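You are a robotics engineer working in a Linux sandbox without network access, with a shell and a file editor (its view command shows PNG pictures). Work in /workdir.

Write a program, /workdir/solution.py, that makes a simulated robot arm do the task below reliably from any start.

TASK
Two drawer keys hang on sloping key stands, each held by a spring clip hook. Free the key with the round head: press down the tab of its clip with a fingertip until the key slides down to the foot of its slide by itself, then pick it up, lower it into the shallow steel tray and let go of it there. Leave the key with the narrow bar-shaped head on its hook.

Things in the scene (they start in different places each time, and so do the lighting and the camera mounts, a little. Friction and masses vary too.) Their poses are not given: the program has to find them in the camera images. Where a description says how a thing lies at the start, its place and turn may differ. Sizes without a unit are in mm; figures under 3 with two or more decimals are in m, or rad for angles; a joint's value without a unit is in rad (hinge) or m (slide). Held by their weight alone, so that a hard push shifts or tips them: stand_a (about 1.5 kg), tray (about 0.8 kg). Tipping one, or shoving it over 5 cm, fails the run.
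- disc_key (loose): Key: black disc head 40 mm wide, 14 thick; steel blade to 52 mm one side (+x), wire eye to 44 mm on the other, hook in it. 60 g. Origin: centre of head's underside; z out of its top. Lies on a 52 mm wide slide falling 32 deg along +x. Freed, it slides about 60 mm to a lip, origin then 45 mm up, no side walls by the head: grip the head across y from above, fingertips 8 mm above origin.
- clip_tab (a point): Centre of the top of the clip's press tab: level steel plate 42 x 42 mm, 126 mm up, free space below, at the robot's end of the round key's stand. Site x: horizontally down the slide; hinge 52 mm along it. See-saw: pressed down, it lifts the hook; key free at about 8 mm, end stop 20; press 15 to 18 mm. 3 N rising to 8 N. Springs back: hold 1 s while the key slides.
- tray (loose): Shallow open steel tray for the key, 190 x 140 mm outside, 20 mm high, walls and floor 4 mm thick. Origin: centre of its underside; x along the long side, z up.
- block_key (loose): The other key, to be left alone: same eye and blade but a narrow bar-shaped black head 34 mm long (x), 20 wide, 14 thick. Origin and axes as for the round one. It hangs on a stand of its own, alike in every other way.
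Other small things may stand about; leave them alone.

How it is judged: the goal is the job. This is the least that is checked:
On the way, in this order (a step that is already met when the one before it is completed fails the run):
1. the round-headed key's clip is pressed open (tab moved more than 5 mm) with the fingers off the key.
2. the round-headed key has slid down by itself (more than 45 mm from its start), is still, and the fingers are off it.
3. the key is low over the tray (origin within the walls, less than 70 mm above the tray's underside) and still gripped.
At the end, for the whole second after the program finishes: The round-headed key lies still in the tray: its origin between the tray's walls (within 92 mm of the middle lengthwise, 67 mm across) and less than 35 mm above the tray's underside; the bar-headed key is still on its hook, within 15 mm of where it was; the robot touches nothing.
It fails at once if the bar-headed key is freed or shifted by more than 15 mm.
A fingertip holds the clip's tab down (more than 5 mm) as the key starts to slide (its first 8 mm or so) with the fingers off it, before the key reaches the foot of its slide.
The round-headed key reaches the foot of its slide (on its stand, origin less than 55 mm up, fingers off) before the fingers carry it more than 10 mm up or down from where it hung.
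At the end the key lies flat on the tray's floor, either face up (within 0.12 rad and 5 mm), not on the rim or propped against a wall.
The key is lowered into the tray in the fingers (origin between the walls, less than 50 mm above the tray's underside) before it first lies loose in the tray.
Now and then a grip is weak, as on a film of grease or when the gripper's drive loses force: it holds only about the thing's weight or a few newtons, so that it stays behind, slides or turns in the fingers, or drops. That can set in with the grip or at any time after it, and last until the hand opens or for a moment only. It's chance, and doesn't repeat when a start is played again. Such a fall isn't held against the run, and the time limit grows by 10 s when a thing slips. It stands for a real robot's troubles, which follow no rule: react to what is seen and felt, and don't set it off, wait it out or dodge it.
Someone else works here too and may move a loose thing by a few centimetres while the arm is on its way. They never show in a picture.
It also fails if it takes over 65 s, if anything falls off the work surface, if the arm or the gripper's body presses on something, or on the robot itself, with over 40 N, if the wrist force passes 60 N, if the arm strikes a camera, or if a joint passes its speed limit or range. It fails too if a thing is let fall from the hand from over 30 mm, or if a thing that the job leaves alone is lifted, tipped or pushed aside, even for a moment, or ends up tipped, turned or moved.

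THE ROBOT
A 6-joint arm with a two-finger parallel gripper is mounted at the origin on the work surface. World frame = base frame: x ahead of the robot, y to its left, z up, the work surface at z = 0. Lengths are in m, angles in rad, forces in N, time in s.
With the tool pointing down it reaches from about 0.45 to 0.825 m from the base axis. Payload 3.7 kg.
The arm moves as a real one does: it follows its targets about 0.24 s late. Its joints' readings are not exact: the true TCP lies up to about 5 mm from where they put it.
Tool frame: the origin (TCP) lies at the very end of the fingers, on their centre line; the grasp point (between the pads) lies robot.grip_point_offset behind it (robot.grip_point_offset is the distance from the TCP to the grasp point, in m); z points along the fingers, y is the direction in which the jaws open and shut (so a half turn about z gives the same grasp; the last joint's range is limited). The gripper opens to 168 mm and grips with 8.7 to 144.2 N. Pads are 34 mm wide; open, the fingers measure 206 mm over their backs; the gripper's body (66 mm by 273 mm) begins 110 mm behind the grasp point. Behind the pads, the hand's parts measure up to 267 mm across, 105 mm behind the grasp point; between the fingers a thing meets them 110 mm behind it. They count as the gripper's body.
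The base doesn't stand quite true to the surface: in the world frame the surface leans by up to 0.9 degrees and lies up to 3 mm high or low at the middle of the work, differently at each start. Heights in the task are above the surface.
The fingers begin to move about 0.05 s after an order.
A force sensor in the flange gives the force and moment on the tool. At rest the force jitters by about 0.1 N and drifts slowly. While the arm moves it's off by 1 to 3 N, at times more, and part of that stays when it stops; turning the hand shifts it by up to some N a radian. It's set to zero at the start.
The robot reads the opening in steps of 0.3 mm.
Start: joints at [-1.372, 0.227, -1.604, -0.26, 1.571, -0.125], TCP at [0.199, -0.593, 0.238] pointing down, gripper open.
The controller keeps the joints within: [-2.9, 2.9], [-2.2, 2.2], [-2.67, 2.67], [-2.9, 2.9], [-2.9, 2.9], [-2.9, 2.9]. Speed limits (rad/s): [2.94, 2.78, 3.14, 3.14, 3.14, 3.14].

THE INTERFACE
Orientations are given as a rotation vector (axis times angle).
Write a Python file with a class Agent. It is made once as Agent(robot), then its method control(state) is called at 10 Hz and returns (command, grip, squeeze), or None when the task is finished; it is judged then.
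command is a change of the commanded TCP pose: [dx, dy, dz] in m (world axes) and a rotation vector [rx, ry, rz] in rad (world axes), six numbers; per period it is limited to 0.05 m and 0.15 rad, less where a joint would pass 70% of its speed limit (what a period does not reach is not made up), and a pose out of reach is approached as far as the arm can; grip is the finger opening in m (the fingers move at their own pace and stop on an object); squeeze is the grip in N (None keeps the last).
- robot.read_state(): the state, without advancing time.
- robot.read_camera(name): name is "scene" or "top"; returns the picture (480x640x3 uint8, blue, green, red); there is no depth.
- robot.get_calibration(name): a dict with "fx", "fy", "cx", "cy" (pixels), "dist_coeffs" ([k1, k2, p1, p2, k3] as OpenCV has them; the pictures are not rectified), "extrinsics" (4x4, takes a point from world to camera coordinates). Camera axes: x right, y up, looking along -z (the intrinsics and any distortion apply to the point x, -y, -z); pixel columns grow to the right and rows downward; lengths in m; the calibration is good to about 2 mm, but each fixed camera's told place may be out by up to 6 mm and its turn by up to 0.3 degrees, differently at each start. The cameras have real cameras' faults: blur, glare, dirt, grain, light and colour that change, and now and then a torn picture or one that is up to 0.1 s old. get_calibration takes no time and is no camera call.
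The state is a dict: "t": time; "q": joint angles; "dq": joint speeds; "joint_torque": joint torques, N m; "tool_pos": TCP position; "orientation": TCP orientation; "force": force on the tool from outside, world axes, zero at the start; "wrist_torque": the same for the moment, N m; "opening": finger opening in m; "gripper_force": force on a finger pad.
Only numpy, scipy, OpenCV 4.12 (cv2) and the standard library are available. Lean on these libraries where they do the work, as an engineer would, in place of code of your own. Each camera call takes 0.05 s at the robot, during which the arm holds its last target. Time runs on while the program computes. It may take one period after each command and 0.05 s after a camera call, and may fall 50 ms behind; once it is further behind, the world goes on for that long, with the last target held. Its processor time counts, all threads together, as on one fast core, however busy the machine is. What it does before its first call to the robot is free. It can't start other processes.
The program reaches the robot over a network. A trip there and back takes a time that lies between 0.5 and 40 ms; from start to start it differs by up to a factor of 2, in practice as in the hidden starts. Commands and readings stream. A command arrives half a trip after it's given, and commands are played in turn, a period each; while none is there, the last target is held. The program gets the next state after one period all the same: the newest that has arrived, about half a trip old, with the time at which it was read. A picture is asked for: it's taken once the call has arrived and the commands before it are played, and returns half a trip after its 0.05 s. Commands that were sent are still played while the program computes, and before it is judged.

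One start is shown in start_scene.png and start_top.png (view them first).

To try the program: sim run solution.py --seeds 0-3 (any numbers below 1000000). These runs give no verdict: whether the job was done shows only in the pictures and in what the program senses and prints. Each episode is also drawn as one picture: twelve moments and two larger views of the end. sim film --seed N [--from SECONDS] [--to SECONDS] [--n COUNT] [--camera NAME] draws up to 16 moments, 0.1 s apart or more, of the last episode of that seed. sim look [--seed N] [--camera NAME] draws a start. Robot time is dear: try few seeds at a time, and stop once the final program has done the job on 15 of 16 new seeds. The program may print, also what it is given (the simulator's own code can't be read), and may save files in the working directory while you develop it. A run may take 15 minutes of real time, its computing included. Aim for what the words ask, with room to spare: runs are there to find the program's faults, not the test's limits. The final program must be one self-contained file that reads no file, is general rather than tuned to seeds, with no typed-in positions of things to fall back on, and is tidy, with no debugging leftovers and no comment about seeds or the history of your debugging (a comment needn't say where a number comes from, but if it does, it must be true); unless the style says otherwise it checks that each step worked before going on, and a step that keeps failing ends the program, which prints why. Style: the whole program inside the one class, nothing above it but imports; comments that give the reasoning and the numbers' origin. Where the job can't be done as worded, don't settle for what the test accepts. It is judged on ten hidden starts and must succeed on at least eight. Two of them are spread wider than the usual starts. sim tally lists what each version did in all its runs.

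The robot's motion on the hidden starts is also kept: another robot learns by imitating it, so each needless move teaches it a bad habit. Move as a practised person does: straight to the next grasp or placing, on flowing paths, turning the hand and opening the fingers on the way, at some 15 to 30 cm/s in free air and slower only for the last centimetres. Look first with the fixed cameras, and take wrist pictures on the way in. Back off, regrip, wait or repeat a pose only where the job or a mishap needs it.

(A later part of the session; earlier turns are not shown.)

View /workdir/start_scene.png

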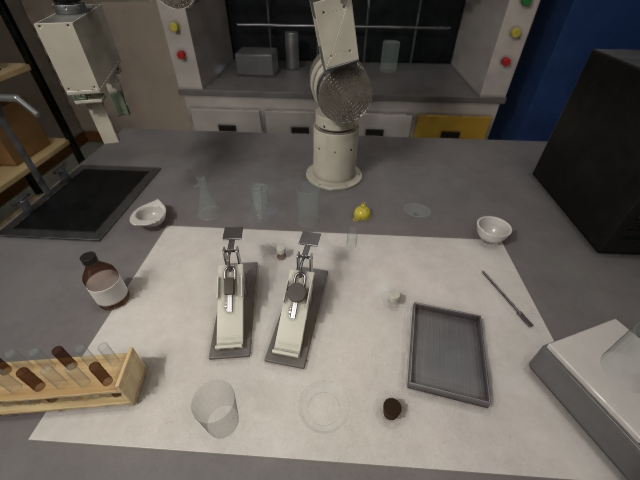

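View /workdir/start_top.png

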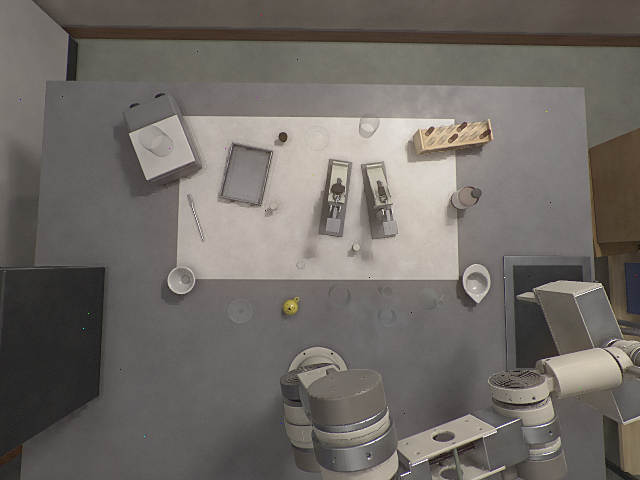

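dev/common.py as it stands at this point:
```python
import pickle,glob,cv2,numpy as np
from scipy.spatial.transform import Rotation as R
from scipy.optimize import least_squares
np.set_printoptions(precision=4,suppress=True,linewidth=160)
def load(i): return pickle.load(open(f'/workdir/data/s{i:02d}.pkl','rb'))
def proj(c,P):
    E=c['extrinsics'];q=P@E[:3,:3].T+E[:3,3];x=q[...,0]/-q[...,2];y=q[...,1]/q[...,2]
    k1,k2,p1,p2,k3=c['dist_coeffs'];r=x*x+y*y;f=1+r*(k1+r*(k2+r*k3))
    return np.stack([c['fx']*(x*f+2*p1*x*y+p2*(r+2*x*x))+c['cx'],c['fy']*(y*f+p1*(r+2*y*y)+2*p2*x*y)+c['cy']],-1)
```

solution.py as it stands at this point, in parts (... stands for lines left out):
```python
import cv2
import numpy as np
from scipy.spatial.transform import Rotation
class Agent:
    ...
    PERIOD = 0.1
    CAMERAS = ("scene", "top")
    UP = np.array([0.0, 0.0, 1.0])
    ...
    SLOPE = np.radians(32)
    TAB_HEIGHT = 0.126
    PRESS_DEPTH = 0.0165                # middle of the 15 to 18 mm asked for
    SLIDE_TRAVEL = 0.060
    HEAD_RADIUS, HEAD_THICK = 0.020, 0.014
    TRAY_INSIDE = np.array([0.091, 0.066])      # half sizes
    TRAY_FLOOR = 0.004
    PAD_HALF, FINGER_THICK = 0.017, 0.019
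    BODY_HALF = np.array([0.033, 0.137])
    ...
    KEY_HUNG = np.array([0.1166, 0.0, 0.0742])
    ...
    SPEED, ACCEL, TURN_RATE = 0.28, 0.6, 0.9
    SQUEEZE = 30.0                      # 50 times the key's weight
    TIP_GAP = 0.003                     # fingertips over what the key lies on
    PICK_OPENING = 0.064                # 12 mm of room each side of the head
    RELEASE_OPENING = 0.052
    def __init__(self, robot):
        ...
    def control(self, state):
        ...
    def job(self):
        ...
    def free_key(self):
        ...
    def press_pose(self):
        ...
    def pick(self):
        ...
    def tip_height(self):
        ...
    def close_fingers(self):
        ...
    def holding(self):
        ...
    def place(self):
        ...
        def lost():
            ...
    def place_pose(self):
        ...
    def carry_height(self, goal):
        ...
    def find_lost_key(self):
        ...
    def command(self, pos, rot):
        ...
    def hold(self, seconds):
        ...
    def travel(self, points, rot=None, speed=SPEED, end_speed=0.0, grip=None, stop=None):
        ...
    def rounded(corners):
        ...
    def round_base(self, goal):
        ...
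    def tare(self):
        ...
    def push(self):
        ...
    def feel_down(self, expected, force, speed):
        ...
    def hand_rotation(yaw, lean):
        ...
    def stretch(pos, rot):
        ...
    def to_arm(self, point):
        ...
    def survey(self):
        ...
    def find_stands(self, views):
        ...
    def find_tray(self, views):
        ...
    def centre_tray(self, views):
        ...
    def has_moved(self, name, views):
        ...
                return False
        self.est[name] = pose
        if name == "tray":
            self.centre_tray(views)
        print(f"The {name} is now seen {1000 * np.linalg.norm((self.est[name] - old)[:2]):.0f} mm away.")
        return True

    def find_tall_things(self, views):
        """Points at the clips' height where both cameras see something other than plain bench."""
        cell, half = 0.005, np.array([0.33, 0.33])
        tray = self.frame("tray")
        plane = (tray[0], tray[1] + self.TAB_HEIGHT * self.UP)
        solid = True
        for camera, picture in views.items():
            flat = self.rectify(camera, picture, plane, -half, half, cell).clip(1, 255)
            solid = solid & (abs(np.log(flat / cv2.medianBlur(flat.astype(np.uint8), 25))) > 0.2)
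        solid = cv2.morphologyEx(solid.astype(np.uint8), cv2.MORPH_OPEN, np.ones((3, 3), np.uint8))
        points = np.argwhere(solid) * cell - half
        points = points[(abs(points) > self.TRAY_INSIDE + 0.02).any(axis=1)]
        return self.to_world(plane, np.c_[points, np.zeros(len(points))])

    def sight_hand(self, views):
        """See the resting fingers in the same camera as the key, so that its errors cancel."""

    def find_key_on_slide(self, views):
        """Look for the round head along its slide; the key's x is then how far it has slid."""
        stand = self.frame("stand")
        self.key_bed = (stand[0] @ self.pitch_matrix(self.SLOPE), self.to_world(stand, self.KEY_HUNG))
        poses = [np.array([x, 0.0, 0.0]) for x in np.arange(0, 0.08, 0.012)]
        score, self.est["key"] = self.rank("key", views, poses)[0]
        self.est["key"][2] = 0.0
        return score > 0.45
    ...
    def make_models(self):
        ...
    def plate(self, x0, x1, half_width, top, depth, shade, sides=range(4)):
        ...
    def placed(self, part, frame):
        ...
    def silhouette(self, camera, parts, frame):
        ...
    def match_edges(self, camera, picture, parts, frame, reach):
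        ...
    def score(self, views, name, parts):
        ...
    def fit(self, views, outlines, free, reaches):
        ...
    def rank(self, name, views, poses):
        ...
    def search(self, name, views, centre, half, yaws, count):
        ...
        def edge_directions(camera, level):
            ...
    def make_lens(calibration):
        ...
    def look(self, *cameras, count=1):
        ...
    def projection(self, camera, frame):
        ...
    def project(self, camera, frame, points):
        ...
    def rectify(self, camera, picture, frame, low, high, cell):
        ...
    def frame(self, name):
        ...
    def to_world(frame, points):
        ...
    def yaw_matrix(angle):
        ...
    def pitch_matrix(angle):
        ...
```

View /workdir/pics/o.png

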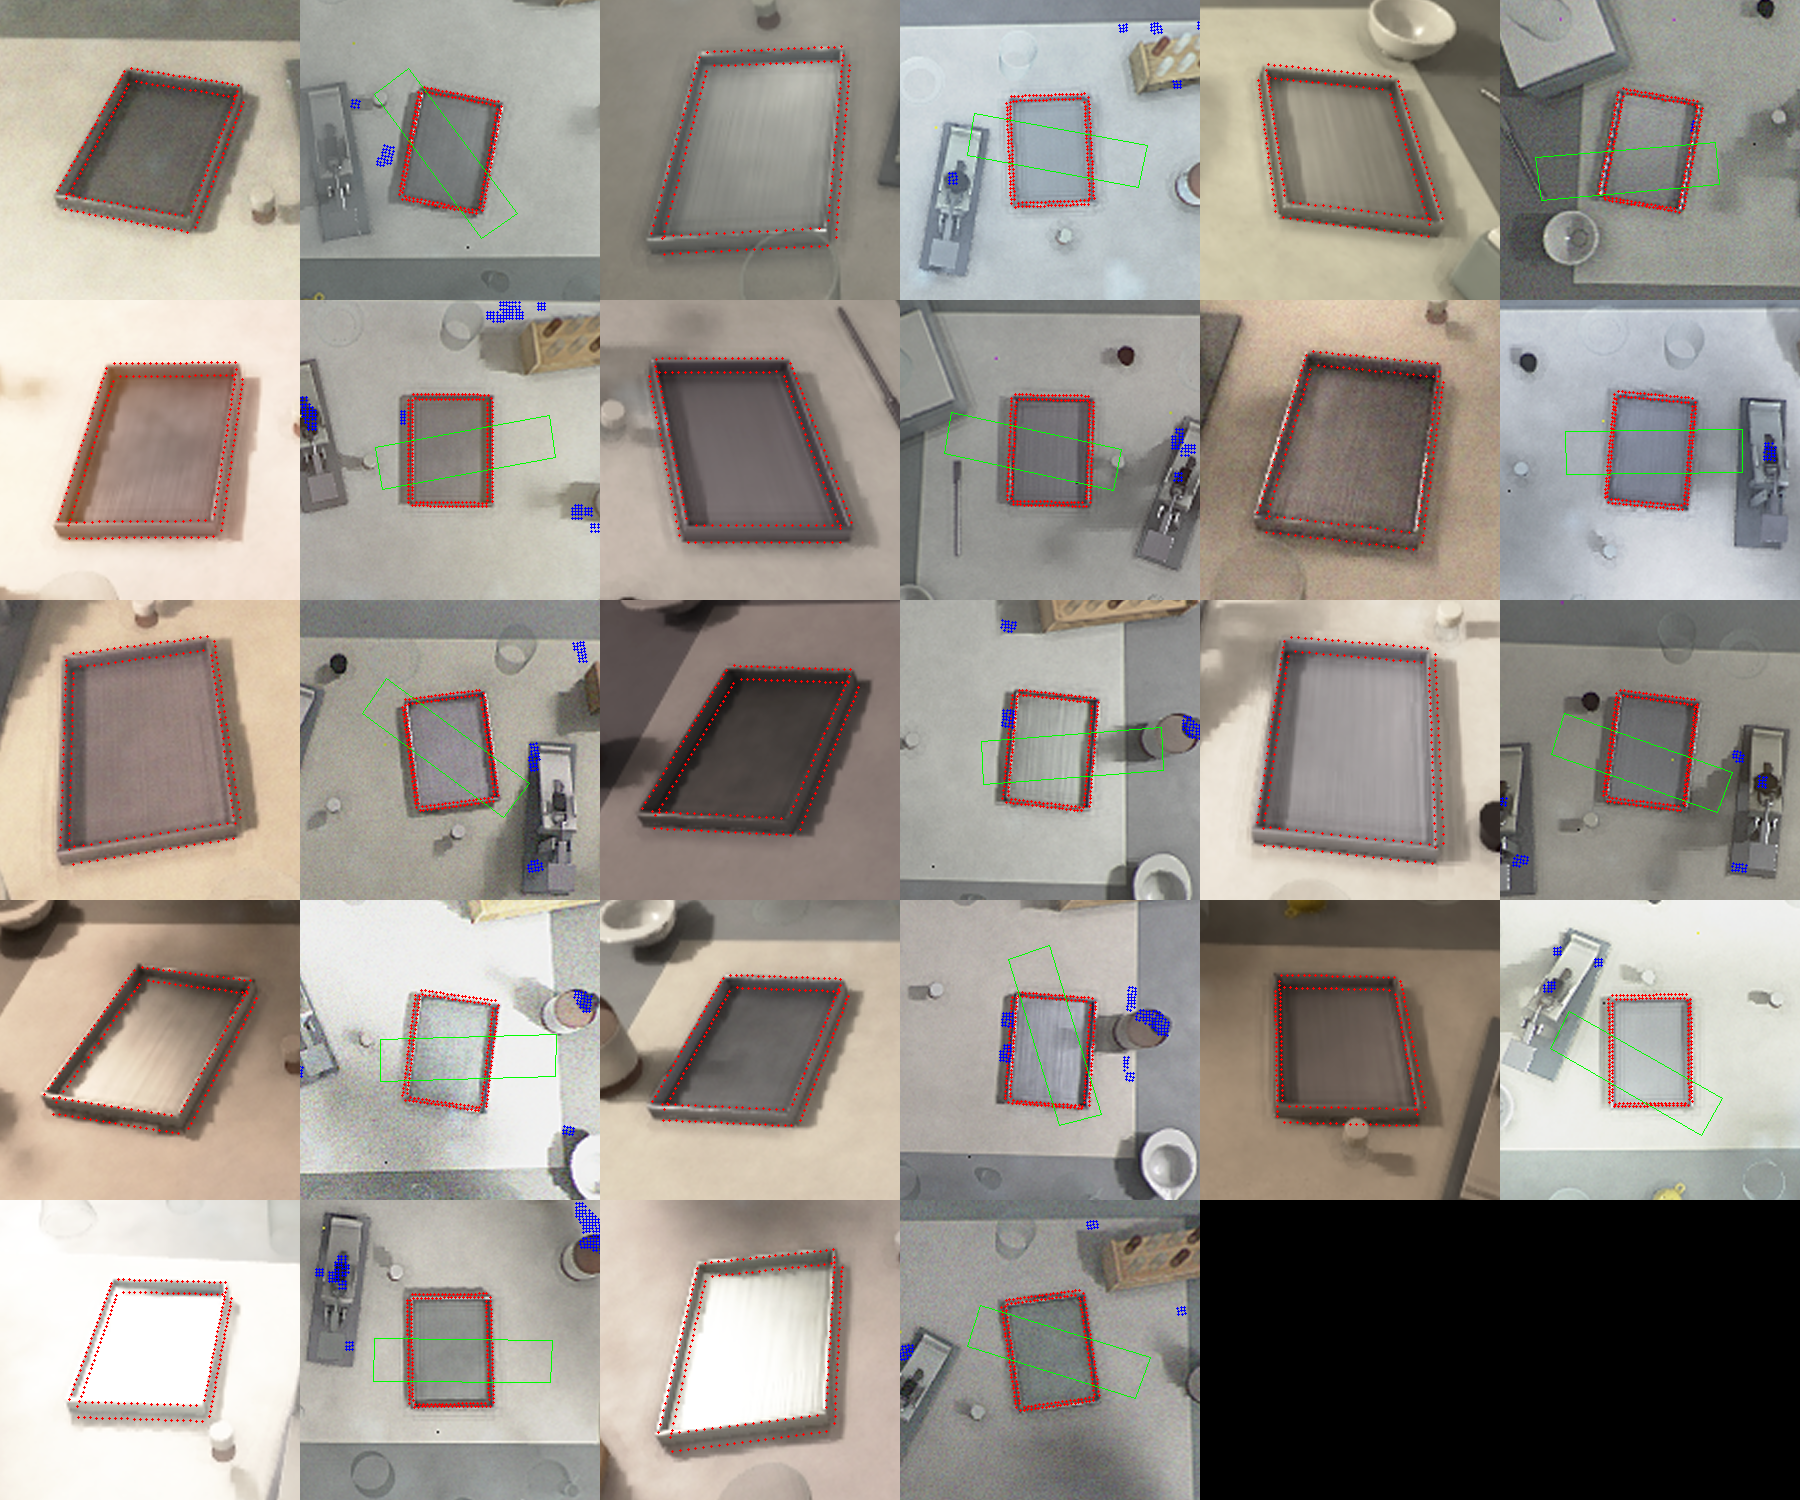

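```bash
cd /workdir; python3 - <<'E'
s=open('solution.py').read()
a=s.index('    def find_tall_things');b=s.index('    def sight_hand')
s=s[:a]+'''    def find_tall_things(self, views):
        """Points at the clips' height, round the tray, where both cameras see something dark."""
        cell, half = 0.005, np.array([0.33, 0.33])
        tray = self.frame("tray")
        plane = (tray[0], tray[1] + self.TAB_HEIGHT * self.UP)
        solid = True
        for camera, picture in views.items():
            known = np.zeros_like(picture)      # pixels that the tray or a stand explains
            for name, model in (("tray", "tray"), ("stand", "stand"), ("other", "stand")):
                points = np.vstack([part["points"] for part in self.models[model]])
                pixels = self.project(camera, self.frame(name), points).astype(np.int32)
                cv2.fillConvexPoly(known, cv2.convexHull(pixels), 1)
            flat, known = (self.rectify(camera, image, plane, -half, half, cell)
                           for image in (picture.clip(0, 255), cv2.dilate(known, np.ones((7, 7)))))
            solid = solid & (known == 0) & (flat < 0.82 * cv2.medianBlur(flat.astype(np.uint8), 25))
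        solid = cv2.morphologyEx(solid.astype(np.uint8), cv2.MORPH_OPEN, np.ones((3, 3), np.uint8))
        points = np.argwhere(solid) * cell - half
        return self.to_world(plane, np.c_[points, np.zeros(len(points))])

'''+s[b:]
open('solution.py','w').write(s)
E
cat > dev/wrap.py <<'E'

import pickle,time,copy,sys
Base=Agent
class Agent(Base):
    def __init__(s,robot):
        s.L=[];s.P=[];s.cal={c:robot.get_calibration(c) for c in('scene','top')}
        class Rb:
            def get_calibration(_,c): return s.cal[c]
            def read_camera(_,c):
                im=robot.read_camera(c);f=sys._getframe();w=[]
                while f and f.f_code.co_name!='job': w.append(f.f_code.co_name);f=f.f_back
                s.P.append(dict(c=c,im=im,st=s.state,est=copy.deepcopy(s.est),dz=s.hand_dz,w=w[2:][::-1]));return im
        Base.__init__(s,Rb())
    def control(s,st):
        o=Base.control(s,st);g=s.steps;w=[]
        while g is not None and g.gi_frame: w.append(g.gi_code.co_name);g=g.gi_yieldfrom
        s.L.append(dict(st,cmd=s.pos.copy(),grip=s.grip,w='/'.join(w[1:])))
        if o is None:
            f='/workdir/data/r_%d.pkl'%(time.time()*1000)
            pickle.dump(dict(cal=s.cal,L=s.L,P=s.P,est=s.est,dz=s.hand_dz),open(f,'wb'))
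            print('hand',np.round(np.r_[s.est['hand'],s.hand_dz]*1000,1),'key',np.round(s.est.get('key',0),4),'skew',round(getattr(s,'skew',0) or 0,2));print(f)
        return o
E
cat > dev/run.sh <<'E'
cd /workdir; cat solution.py dev/wrap.py $2 > dev/logged.py; sim run dev/logged.py --seeds $1 | tee dev/out.txt | grep -v 'data/r_\|printed:'
awk '/^seed [0-9]+:/{s=$2;sub(":","",s)} /data\/r_/{system("mv "$1" /workdir/data/run"s".pkl")}' dev/out.txt
E
cat > dev/log.py <<'E'
from common import *
import sys
d=pickle.load(open(f'data/run{sys.argv[1]}.pkl','rb'));a,b=(map(float,sys.argv[2:4]) if len(sys.argv)>2 else (0,99))
np.set_printoptions(precision=1,floatmode='fixed')
for s in d['L']:
    if a<=s['t']<=b:print('%.2f'%s['t'],s['w'],s['tool_pos']*1000,(s['cmd']-s['tool_pos'])*1000,s['force'],'%.1f %.1f'%(s['opening']*1000,s['gripper_force']))
E
OMP_NUM_THREADS=1 python3 dev/off.py | cut -d']' -f4-; bash dev/run.sh 1; python3 dev/log.py 1
```

```text
 [False, False] [ 0. -0.] -0.42
 [False, False] [ 0. -0.] -0.21
 [False, False] [-0.     -0.0001] 0.1
 [False, False] [-0. -0.] 0.21
 [False, False] [ 0. -0.] -0.21
 [False, False] [-0.     -0.0001] 0.0
 [False, False] [ 0. -0.] -0.31
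 [False, False] [-0.     -0.0001] 0.1
 [False, False] [ 0. -0.] -0.1
 [False, False] [ 0. -0.] 0.0
 [False, False] [-0.012   0.0006] -0.31
 [False, False] [-0.024  -0.0002] -0.52
 [False, False] [-0.  0.] 0.0
 [False, False] [-0. -0.] -0.31
seed 1: ran (15.55 s, 0.44 s of it while the program computed)
  peaks (forces smoothed over 0.04 s; joint_speed as a share of its limit): {'wrist_N': 21.82, 'joint_speed': 0.59}
    The round-headed key lies in the tray.
    hand [ 0.   0.  -3.3] key [ 0.0641 -0.      0.    ] skew 0.21
seed 1 drawn, picture: /workdir/pics/film_16_1.png
1 run
0.00 free_key/travel [ 198.8 -592.0  237.6] [ 2.0  3.1 -0.1] [0.0 0.0 0.0] 168.1 0.0
0.93 free_key/travel [ 198.8 -592.0  237.6] [ 6.4  9.7 -0.4] [-0.1  0.2 -0.0] 166.3 0.0
1.03 free_key/travel [ 198.9 -591.7  237.5] [14.1 21.2 -0.8] [-0.4 -1.0  0.5] 153.5 0.0
1.13 free_key/travel [ 200.5 -589.1  237.2] [23.4 35.4 -1.2] [-0.5 -0.7 -0.1] 138.3 0.0
1.23 free_key/travel [ 204.5 -583.1  237.0] [33.1 50.9 -2.0] [-1.1 -0.7 -0.1] 122.8 0.0
1.33 free_key/travel [ 211.5 -572.8  237.0] [40.4 64.0 -2.9] [-0.2 -1.5  0.6] 107.3 0.0
1.43 free_key/travel [ 221.4 -558.1  236.7] [44.3 72.8 -3.7] [ 0.7  0.0 -0.9] 91.5 0.0
1.53 free_key/travel [ 233.7 -539.4  236.3] [45.4 78.0 -4.2] [-0.6  0.2  0.2] 76.0 0.0
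1.63 free_key/travel [ 247.2 -518.1  235.9] [44.8 80.8 -4.7] [-0.6  0.5 -0.5] 60.5 0.0
1.73 free_key/travel [ 261.0 -495.4  235.3] [43.5 82.5 -5.1] [-0.1  0.6 -0.2] 44.7 0.0
1.83 free_key/travel [ 274.4 -472.0  234.5] [42.0 83.7 -5.3] [0.1 0.2 1.2] 29.2 0.0
1.93 free_key/travel [ 287.5 -448.1  233.5] [40.5 84.6 -5.3] [ 1.5  0.6 -0.6] 13.7 0.0
2.03 free_key/travel [ 300.1 -423.9  232.6] [38.9 85.4 -5.3] [ 0.6  1.0 -0.0] 2.1 0.0
2.13 free_key/travel [ 312.4 -399.7  231.8] [37.3 86.3 -5.4] [-0.6  1.9 -0.4] 0.6 0.0
2.23 free_key/travel [ 324.3 -375.3  231.0] [35.6 87.3 -5.6] [ 2.5  0.7 -0.4] 0.6 0.0
2.33 free_key/travel [ 335.6 -350.4  230.1] [34.1 87.9 -5.5] [1.3 0.7 0.4] 0.6 0.0
2.43 free_key/travel [ 346.4 -325.3  229.1] [32.6 88.5 -5.5] [ 0.4  0.2 -0.2] 0.6 0.0
2.53 free_key/travel [ 356.9 -300.0  228.1] [31.1 89.0 -5.4] [0.8 2.2 0.1] 0.6 0.0
2.63 free_key/travel [ 366.9 -274.6  227.2] [29.7 89.6 -5.4] [1.4 1.7 0.6] 0.6 0.0
2.73 free_key/travel [ 376.4 -249.0  226.2] [28.2 90.1 -5.4] [0.9 1.5 0.5] 0.6 0.0
2.83 free_key/travel [ 385.6 -223.2  225.3] [26.8 90.6 -5.3] [1.5 2.3 0.3] 0.6 0.0
2.93 free_key/travel [ 394.3 -197.3  224.4] [25.4 91.0 -5.3] [0.8 2.4 1.2] 0.6 0.0
3.03 free_key/travel [ 402.7 -171.3  223.4] [24.0 91.4 -5.2] [ 2.3  2.5 -0.4] 0.6 0.0
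3.13 free_key/travel [ 410.4 -145.0  222.4] [22.8 91.7 -5.1] [0.8 2.9 1.0] 0.6 0.0
3.23 free_key/travel [ 417.6 -118.5  221.2] [21.6 91.2 -4.8] [ 2.3  3.1 -1.4] 0.6 0.0
3.33 free_key/travel [424.8 -92.2 220.8] [19.1 85.4 -9.1] [ 0.7  3.2 -0.8] 0.6 0.0
3.43 free_key/travel [431.0 -65.7 219.4] [ 15.9  71.9 -18.0] [2.1 3.2 0.7] 0.6 0.0
3.53 free_key/travel [436.7 -40.5 217.4] [ 11.5  52.9 -32.2] [ 0.0  4.3 -0.0] 0.6 0.0
3.63 free_key/travel [442.4 -19.3 214.2] [  6.0  32.3 -44.3] [2.2 4.6 0.6] 0.6 0.0
3.73 free_key/travel [446.3  -3.7 205.9] [  2.1  16.7 -45.8] [2.2 5.2 1.0] 0.6 0.0
3.83 free_key/feel_down [447.9   5.9 192.9] [  0.5   7.2 -39.8] [1.6 4.8 0.2] 0.6 0.0
4.00 free_key/feel_down [447.8  11.8 171.6] [  0.6   1.2 -25.4] [ 1.3  4.4 -1.8] 0.6 0.0
4.10 free_key/feel_down [448.1  12.7 164.3] [  0.3   0.3 -23.3] [ 1.3  4.1 -0.6] 0.6 0.0
4.20 free_key/feel_down [448.9  12.7 158.3] [ -0.5   0.3 -20.8] [1.5 3.0 0.6] 0.6 0.0
4.30 free_key/feel_down [448.8  12.8 151.4] [ -0.4   0.3 -16.4] [1.6 3.9 0.2] 0.6 0.0
4.40 free_key/feel_down [448.5  12.8 145.2] [ -0.1   0.2 -12.7] [1.5 3.6 0.3] 0.6 0.0
4.50 free_key/feel_down [448.4  12.8 140.7] [ -0.0   0.2 -10.8] [1.9 3.6 0.5] 0.6 0.0
4.60 free_key/feel_down [448.6  12.8 137.7] [ -0.2   0.2 -10.2] [1.8 3.6 0.5] 0.6 0.0
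4.70 free_key/feel_down [448.7  12.7 135.0] [ -0.3   0.3 -10.1] [1.4 3.4 0.1] 0.6 0.0
4.80 free_key/feel_down [448.7  12.7 132.4] [-0.3  0.3 -9.9] [2.0 4.2 0.7] 0.6 0.0
4.90 free_key/feel_down [448.6  12.7 129.7] [-0.2  0.3 -9.7] [1.4 3.7 0.8] 0.6 0.0
5.00 free_key/feel_down [448.5  12.7 127.1] [-0.2  0.3 -9.6] [-2.3  3.7  3.9] 0.6 1.7
5.10 free_key/travel [448.4  12.7 124.5] [ -0.0   0.3 -10.4] [-2.8  5.1  4.0] 0.6 2.0
5.20 free_key/travel [448.4  12.7 121.9] [  0.0   0.3 -10.0] [-3.2  5.5  4.4] 0.6 2.3
5.30 free_key/hold [448.6  12.6 119.4] [-0.2  0.4 -7.5] [-3.2  4.7  5.0] 0.6 2.5
5.40 free_key/hold [448.7  12.6 116.6] [-0.3  0.4 -4.7] [-0.5  4.3  4.8] 0.6 2.5
5.50 free_key/hold [448.8  12.5 114.6] [-0.4  0.5 -2.7] [0.8 4.2 5.2] 0.6 2.6
5.60 free_key/hold [448.9  12.5 113.8] [-0.5  0.5 -1.9] [0.7 4.9 5.5] 0.6 2.6
5.70 free_key/hold [448.9  12.5 113.5] [-0.5  0.5 -1.6] [0.2 4.7 5.6] 0.6 2.7
5.80 free_key/hold [448.9  12.5 113.4] [-0.5  0.5 -1.5] [0.1 4.7 5.8] 0.6 2.7
5.90 free_key/hold [448.9  12.5 113.4] [-0.6  0.5 -1.5] [-0.0  4.8  5.8] 0.6 2.7
6.00 free_key/hold [449.0  12.5 113.3] [-0.6  0.5 -1.4] [-0.6  4.5  5.8] 0.6 2.7
6.10 free_key/hold [449.0  12.5 113.3] [-0.6  0.5 -1.4] [-0.3  4.8  6.0] 0.6 2.7
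6.20 pick/travel [449.0  12.5 113.3] [-0.6  0.5  1.5] [-0.2  4.9  5.9] 0.6 2.7
6.50 pick/travel [449.0  12.5 113.3] [-0.6  0.5  9.9] [-0.3  4.7  5.8] 0.6 2.7
6.60 pick/travel [448.7  12.5 113.3] [ 0.8  0.3 23.9] [4.6 4.1 5.4] 0.6 2.4
6.70 pick/travel [448.0  12.6 115.3] [ 9.0 -1.2 35.6] [4.1 3.2 4.3] 0.6 2.1
6.80 pick/travel [447.8  12.6 121.8] [24.7 -4.2 38.4] [1.5 5.4 1.1] 0.6 1.6
6.90 pick/travel [449.9  12.3 132.7] [45.8 -8.2 31.9] [ 0.2  3.9 -1.7] 0.6 0.0
7.00 pick/travel [457.7  10.8 145.9] [ 64.7 -11.9  19.1] [-0.4  3.8 -0.2] 2.1 0.0
7.10 pick/travel [471.4   8.3 157.6] [ 77.7 -14.3   7.4] [-1.3  4.4  1.4] 14.9 0.0
7.20 pick/travel [490.4   4.5 164.7] [ 85.4 -15.6   0.3] [-1.0  4.2  0.7] 30.1 0.0
7.30 pick/travel [513.2  -0.1 167.4] [ 89.3 -16.1  -2.3] [ 0.3  2.9 -0.6] 45.6 0.0
7.40 pick/travel [538.4  -4.9 168.1] [ 89.3 -16.1  -3.4] [ 1.0  3.4 -0.2] 60.2 0.0
7.50 pick/travel [565.0 -10.0 168.6] [ 82.1 -14.6  -8.3] [1.5 3.2 0.5] 63.5 0.0
7.60 pick/travel [592.0 -15.1 168.7] [ 66.7 -11.7 -18.1] [ 2.0  3.7 -0.8] 63.8 0.0
7.70 pick/travel [617.1 -20.0 167.0] [ 46.0  -7.7 -31.0] [3.3 2.6 0.6] 64.1 0.0
7.80 pick/travel [637.0 -23.9 161.3] [ 23.3  -3.3 -45.5] [3.1 2.9 1.2] 64.1 0.0
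7.90 pick/travel [650.2 -26.5 151.6] [  3.7   0.5 -54.6] [3.4 3.3 0.1] 64.1 0.0
8.00 pick/travel [656.9 -27.8 137.9] [ -7.8   2.7 -54.3] [3.5 3.7 0.2] 64.1 0.0
8.10 pick/travel [657.2 -27.8 121.1] [-11.0   3.3 -45.7] [ 3.0  3.2 -0.8] 64.1 0.0
8.20 pick/travel [654.6 -27.2 105.7] [-10.2   3.0 -35.5] [ 2.7  4.6 -2.3] 64.1 0.0
8.30 pick/travel [650.9 -26.5  93.2] [ -8.4   2.8 -28.1] [ 2.0  3.9 -1.3] 64.1 0.0
8.40 pick/travel [647.9 -26.0  83.6] [ -7.2   2.5 -23.7] [ 2.6  3.8 -1.5] 64.1 0.0
8.50 pick/travel [645.8 -25.5  76.2] [ -7.0   2.4 -21.5] [ 2.7  3.6 -1.1] 64.1 0.0
8.60 pick/travel [643.9 -25.1  69.9] [ -7.0   2.3 -20.3] [ 2.0  4.4 -1.4] 64.1 0.0
8.70 pick/travel [641.9 -24.7  63.9] [ -5.8   2.1 -16.7] [ 2.3  3.4 -1.4] 64.1 0.0
8.80 pick/hold [639.9 -24.2  58.3] [ -3.8   1.7 -11.1] [ 2.3  3.4 -1.2] 64.1 0.0
8.90 pick/hold [638.1 -23.7  53.5] [-2.0  1.1 -6.3] [ 1.9  3.3 -1.5] 64.1 0.0
9.00 pick/close_fingers/hold [636.9 -23.3  50.4] [-0.8  0.7 -3.2] [ 2.2  3.6 -1.7] 64.1 0.0
9.10 pick/close_fingers/hold [636.6 -23.2  49.2] [-0.5  0.6 -2.0] [ 2.5  3.2 -1.4] 62.3 0.0
9.20 pick/close_fingers/hold [636.6 -23.2  48.8] [-0.4  0.6 -1.6] [ 2.6  3.3 -0.9] 49.6 0.0
9.30 pick/close_fingers/hold [636.5 -23.1  48.6] [-0.4  0.6 -1.4] [2.1 3.4 1.9] 39.2 30.0
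9.40 place/travel [636.6 -23.1  48.5] [-0.4  0.6  1.5] [1.1 3.4 3.7] 39.2 30.0
9.57 place/travel [636.6 -23.1  48.5] [-0.5  0.6  9.8] [0.7 3.2 5.6] 39.2 30.0
9.67 place/travel [636.5 -23.1  48.5] [-0.4  0.6 23.5] [4.6 2.9 3.1] 39.2 30.0
9.77 place/travel [635.0 -22.9  49.8] [ 1.1  0.3 41.6] [ 1.7  3.5 -2.5] 39.2 30.0
9.87 place/travel [634.4 -22.8  56.3] [ 1.8 -0.4 59.5] [ 2.3  3.4 -3.9] 39.2 30.0
9.97 place/travel [635.4 -22.9  69.2] [ 1.2 -6.0 68.0] [ 2.0  3.5 -4.3] 39.2 30.0
10.07 place/travel [636.5 -23.1  86.9] [  1.0 -17.3  65.3] [ 3.4  3.4 -3.4] 39.2 30.0
10.17 place/travel [638.1 -23.8 108.1] [  0.8 -34.4  53.3] [ 2.8  5.0 -1.2] 39.2 30.0
10.27 place/travel [639.1 -27.9 129.1] [  1.6 -54.3  35.4] [ 3.1  4.2 -0.4] 39.2 30.0
10.37 place/travel [640.5 -37.4 146.1] [  2.2 -71.6  18.4] [2.7 4.8 0.3] 39.2 30.0
10.47 place/travel [642.6 -52.7 157.5] [  2.1 -81.8   5.2] [ 2.6  5.1 -0.0] 39.2 30.0
10.57 place/travel [645.0 -73.4 163.7] [  1.3 -80.5  -8.7] [ 2.2  4.9 -0.9] 39.2 30.0
10.67 place/travel [647.0 -98.0 166.1] [  0.2 -68.8 -24.6] [1.1 4.0 0.3] 39.2 30.0
10.77 place/travel [ 648.8 -122.3  165.4] [ -1.0 -51.8 -43.8] [0.3 3.8 0.7] 39.2 30.0
10.87 place/travel [ 650.1 -143.1  159.9] [ -2.2 -32.4 -63.1] [-0.2  2.7  0.8] 39.2 30.0
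10.97 place/travel [ 651.5 -158.9  149.5] [ -3.6 -16.6 -73.2] [1.1 3.3 3.2] 39.2 30.0
11.07 place/travel [ 652.2 -169.0  132.7] [ -4.3  -6.5 -71.4] [-0.0  2.6  2.3] 39.2 30.0
11.17 place/travel [ 651.3 -173.5  110.9] [ -3.4  -1.9 -59.1] [0.6 2.9 0.5] 39.2 30.0
11.27 place/feel_down [ 650.3 -175.0   89.9] [ -2.4  -0.5 -45.1] [ 1.0  3.6 -0.8] 39.2 30.0
11.43 place/feel_down [ 649.2 -175.2   65.0] [ -1.3  -0.2 -27.2] [ 0.1  3.3 -1.9] 39.2 30.0
11.53 place/feel_down [ 649.5 -175.5   57.8] [ -1.6  -0.0 -26.6] [1.0 3.1 0.3] 39.2 30.0
11.63 place/feel_down [ 649.9 -175.9   51.9] [ -2.0   0.5 -25.3] [0.5 3.6 1.0] 39.2 30.0
11.73 place/feel_down [ 649.4 -176.1   44.3] [ -1.5   0.6 -21.0] [1.4 3.5 0.1] 39.2 30.0
11.83 place/feel_down [ 648.6 -176.0   36.5] [ -0.7   0.5 -15.4] [1.0 3.2 1.0] 39.2 30.0
11.93 place/feel_down [ 647.8 -175.8   30.2] [  0.1   0.3 -11.1] [1.2 3.4 0.5] 39.2 30.0
12.03 place/feel_down [ 647.4 -175.7   26.0] [ 0.5  0.2 -8.9] [1.5 3.2 0.4] 39.2 30.0
12.13 place/feel_down [ 647.4 -175.7   23.2] [ 0.5  0.2 -8.1] [0.8 3.7 0.2] 39.2 30.0
12.23 place/feel_down [ 647.8 -175.9   21.3] [ 0.1  0.4 -8.2] [0.5 4.3 0.8] 39.2 30.0
12.33 place/feel_down [ 648.0 -176.0   19.3] [-0.1  0.5 -8.2] [1.2 3.2 0.8] 39.2 30.0
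12.43 place/feel_down [ 648.0 -176.0   17.2] [-0.1  0.5 -8.1] [0.6 3.2 1.2] 39.2 30.0
12.53 place/feel_down [ 648.0 -176.0   15.0] [-0.1  0.5 -7.9] [0.8 3.9 1.0] 39.2 30.0
12.63 place/feel_down [ 648.0 -176.0   13.0] [-0.1  0.5 -7.9] [0.7 4.2 1.4] 39.2 30.0
12.73 place/feel_down [ 648.0 -176.0   10.9] [-0.1  0.5 -7.8] [0.6 3.7 1.2] 39.2 30.0
12.83 place [ 648.1 -176.0    9.0] [-0.2  0.5  0.0] [-3.1  5.4 12.5] 39.2 30.0
12.93 place/hold [ 649.6 -176.5    8.9] [-1.7  1.1  0.1] [-4.6  6.2 20.5] 39.2 31.1
13.03 place/hold [ 649.9 -176.7    8.8] [-2.0  1.2  0.2] [1.6 2.5 7.4] 40.7 4.0
13.13 place/hold [ 649.4 -176.5    9.0] [-1.5  1.0 -0.0] [1.3 3.6 1.8] 50.2 0.2
13.23 place/travel [ 648.8 -176.2    9.3] [-0.9  0.7  2.5] [0.8 3.7 1.0] 51.7 0.0
13.33 place/travel [ 648.4 -176.1    9.7] [-0.5  0.6 10.6] [1.2 4.0 1.0] 52.0 0.0
13.43 place/travel [ 648.0 -175.9   10.1] [-0.1  0.4 24.3] [1.2 4.0 0.7] 52.0 0.0
13.53 place/travel [ 647.4 -175.6   12.3] [ 0.5  0.2 41.8] [ 1.1  3.8 -0.6] 52.0 0.0
13.63 place/travel [ 647.2 -175.5   19.0] [ 0.7  0.1 54.7] [ 1.1  3.3 -1.3] 52.0 0.0
13.73 place/travel [ 647.5 -175.7   31.5] [ 0.4  0.2 56.3] [ 1.0  3.9 -0.8] 52.0 0.0
13.83 place/travel [ 648.3 -176.0   48.6] [-0.4  0.5 47.6] [ 1.5  3.4 -0.7] 52.0 0.0
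13.93 place/travel [ 648.6 -176.1   66.6] [-0.7  0.6 32.4] [0.8 4.1 0.9] 52.0 0.0
14.03 place/hold [ 648.8 -176.2   82.0] [-0.9  0.7 17.0] [0.7 3.7 1.5] 52.0 0.0
14.13 place/hold [ 649.0 -176.3   92.7] [-1.1  0.8  6.3] [1.0 3.8 1.8] 52.0 0.0
14.23  [ 648.7 -176.1   97.3] [-0.8  0.7  1.8] [1.2 3.9 1.7] 52.0 0.0
```

View /workdir/pics/film_16_1.png

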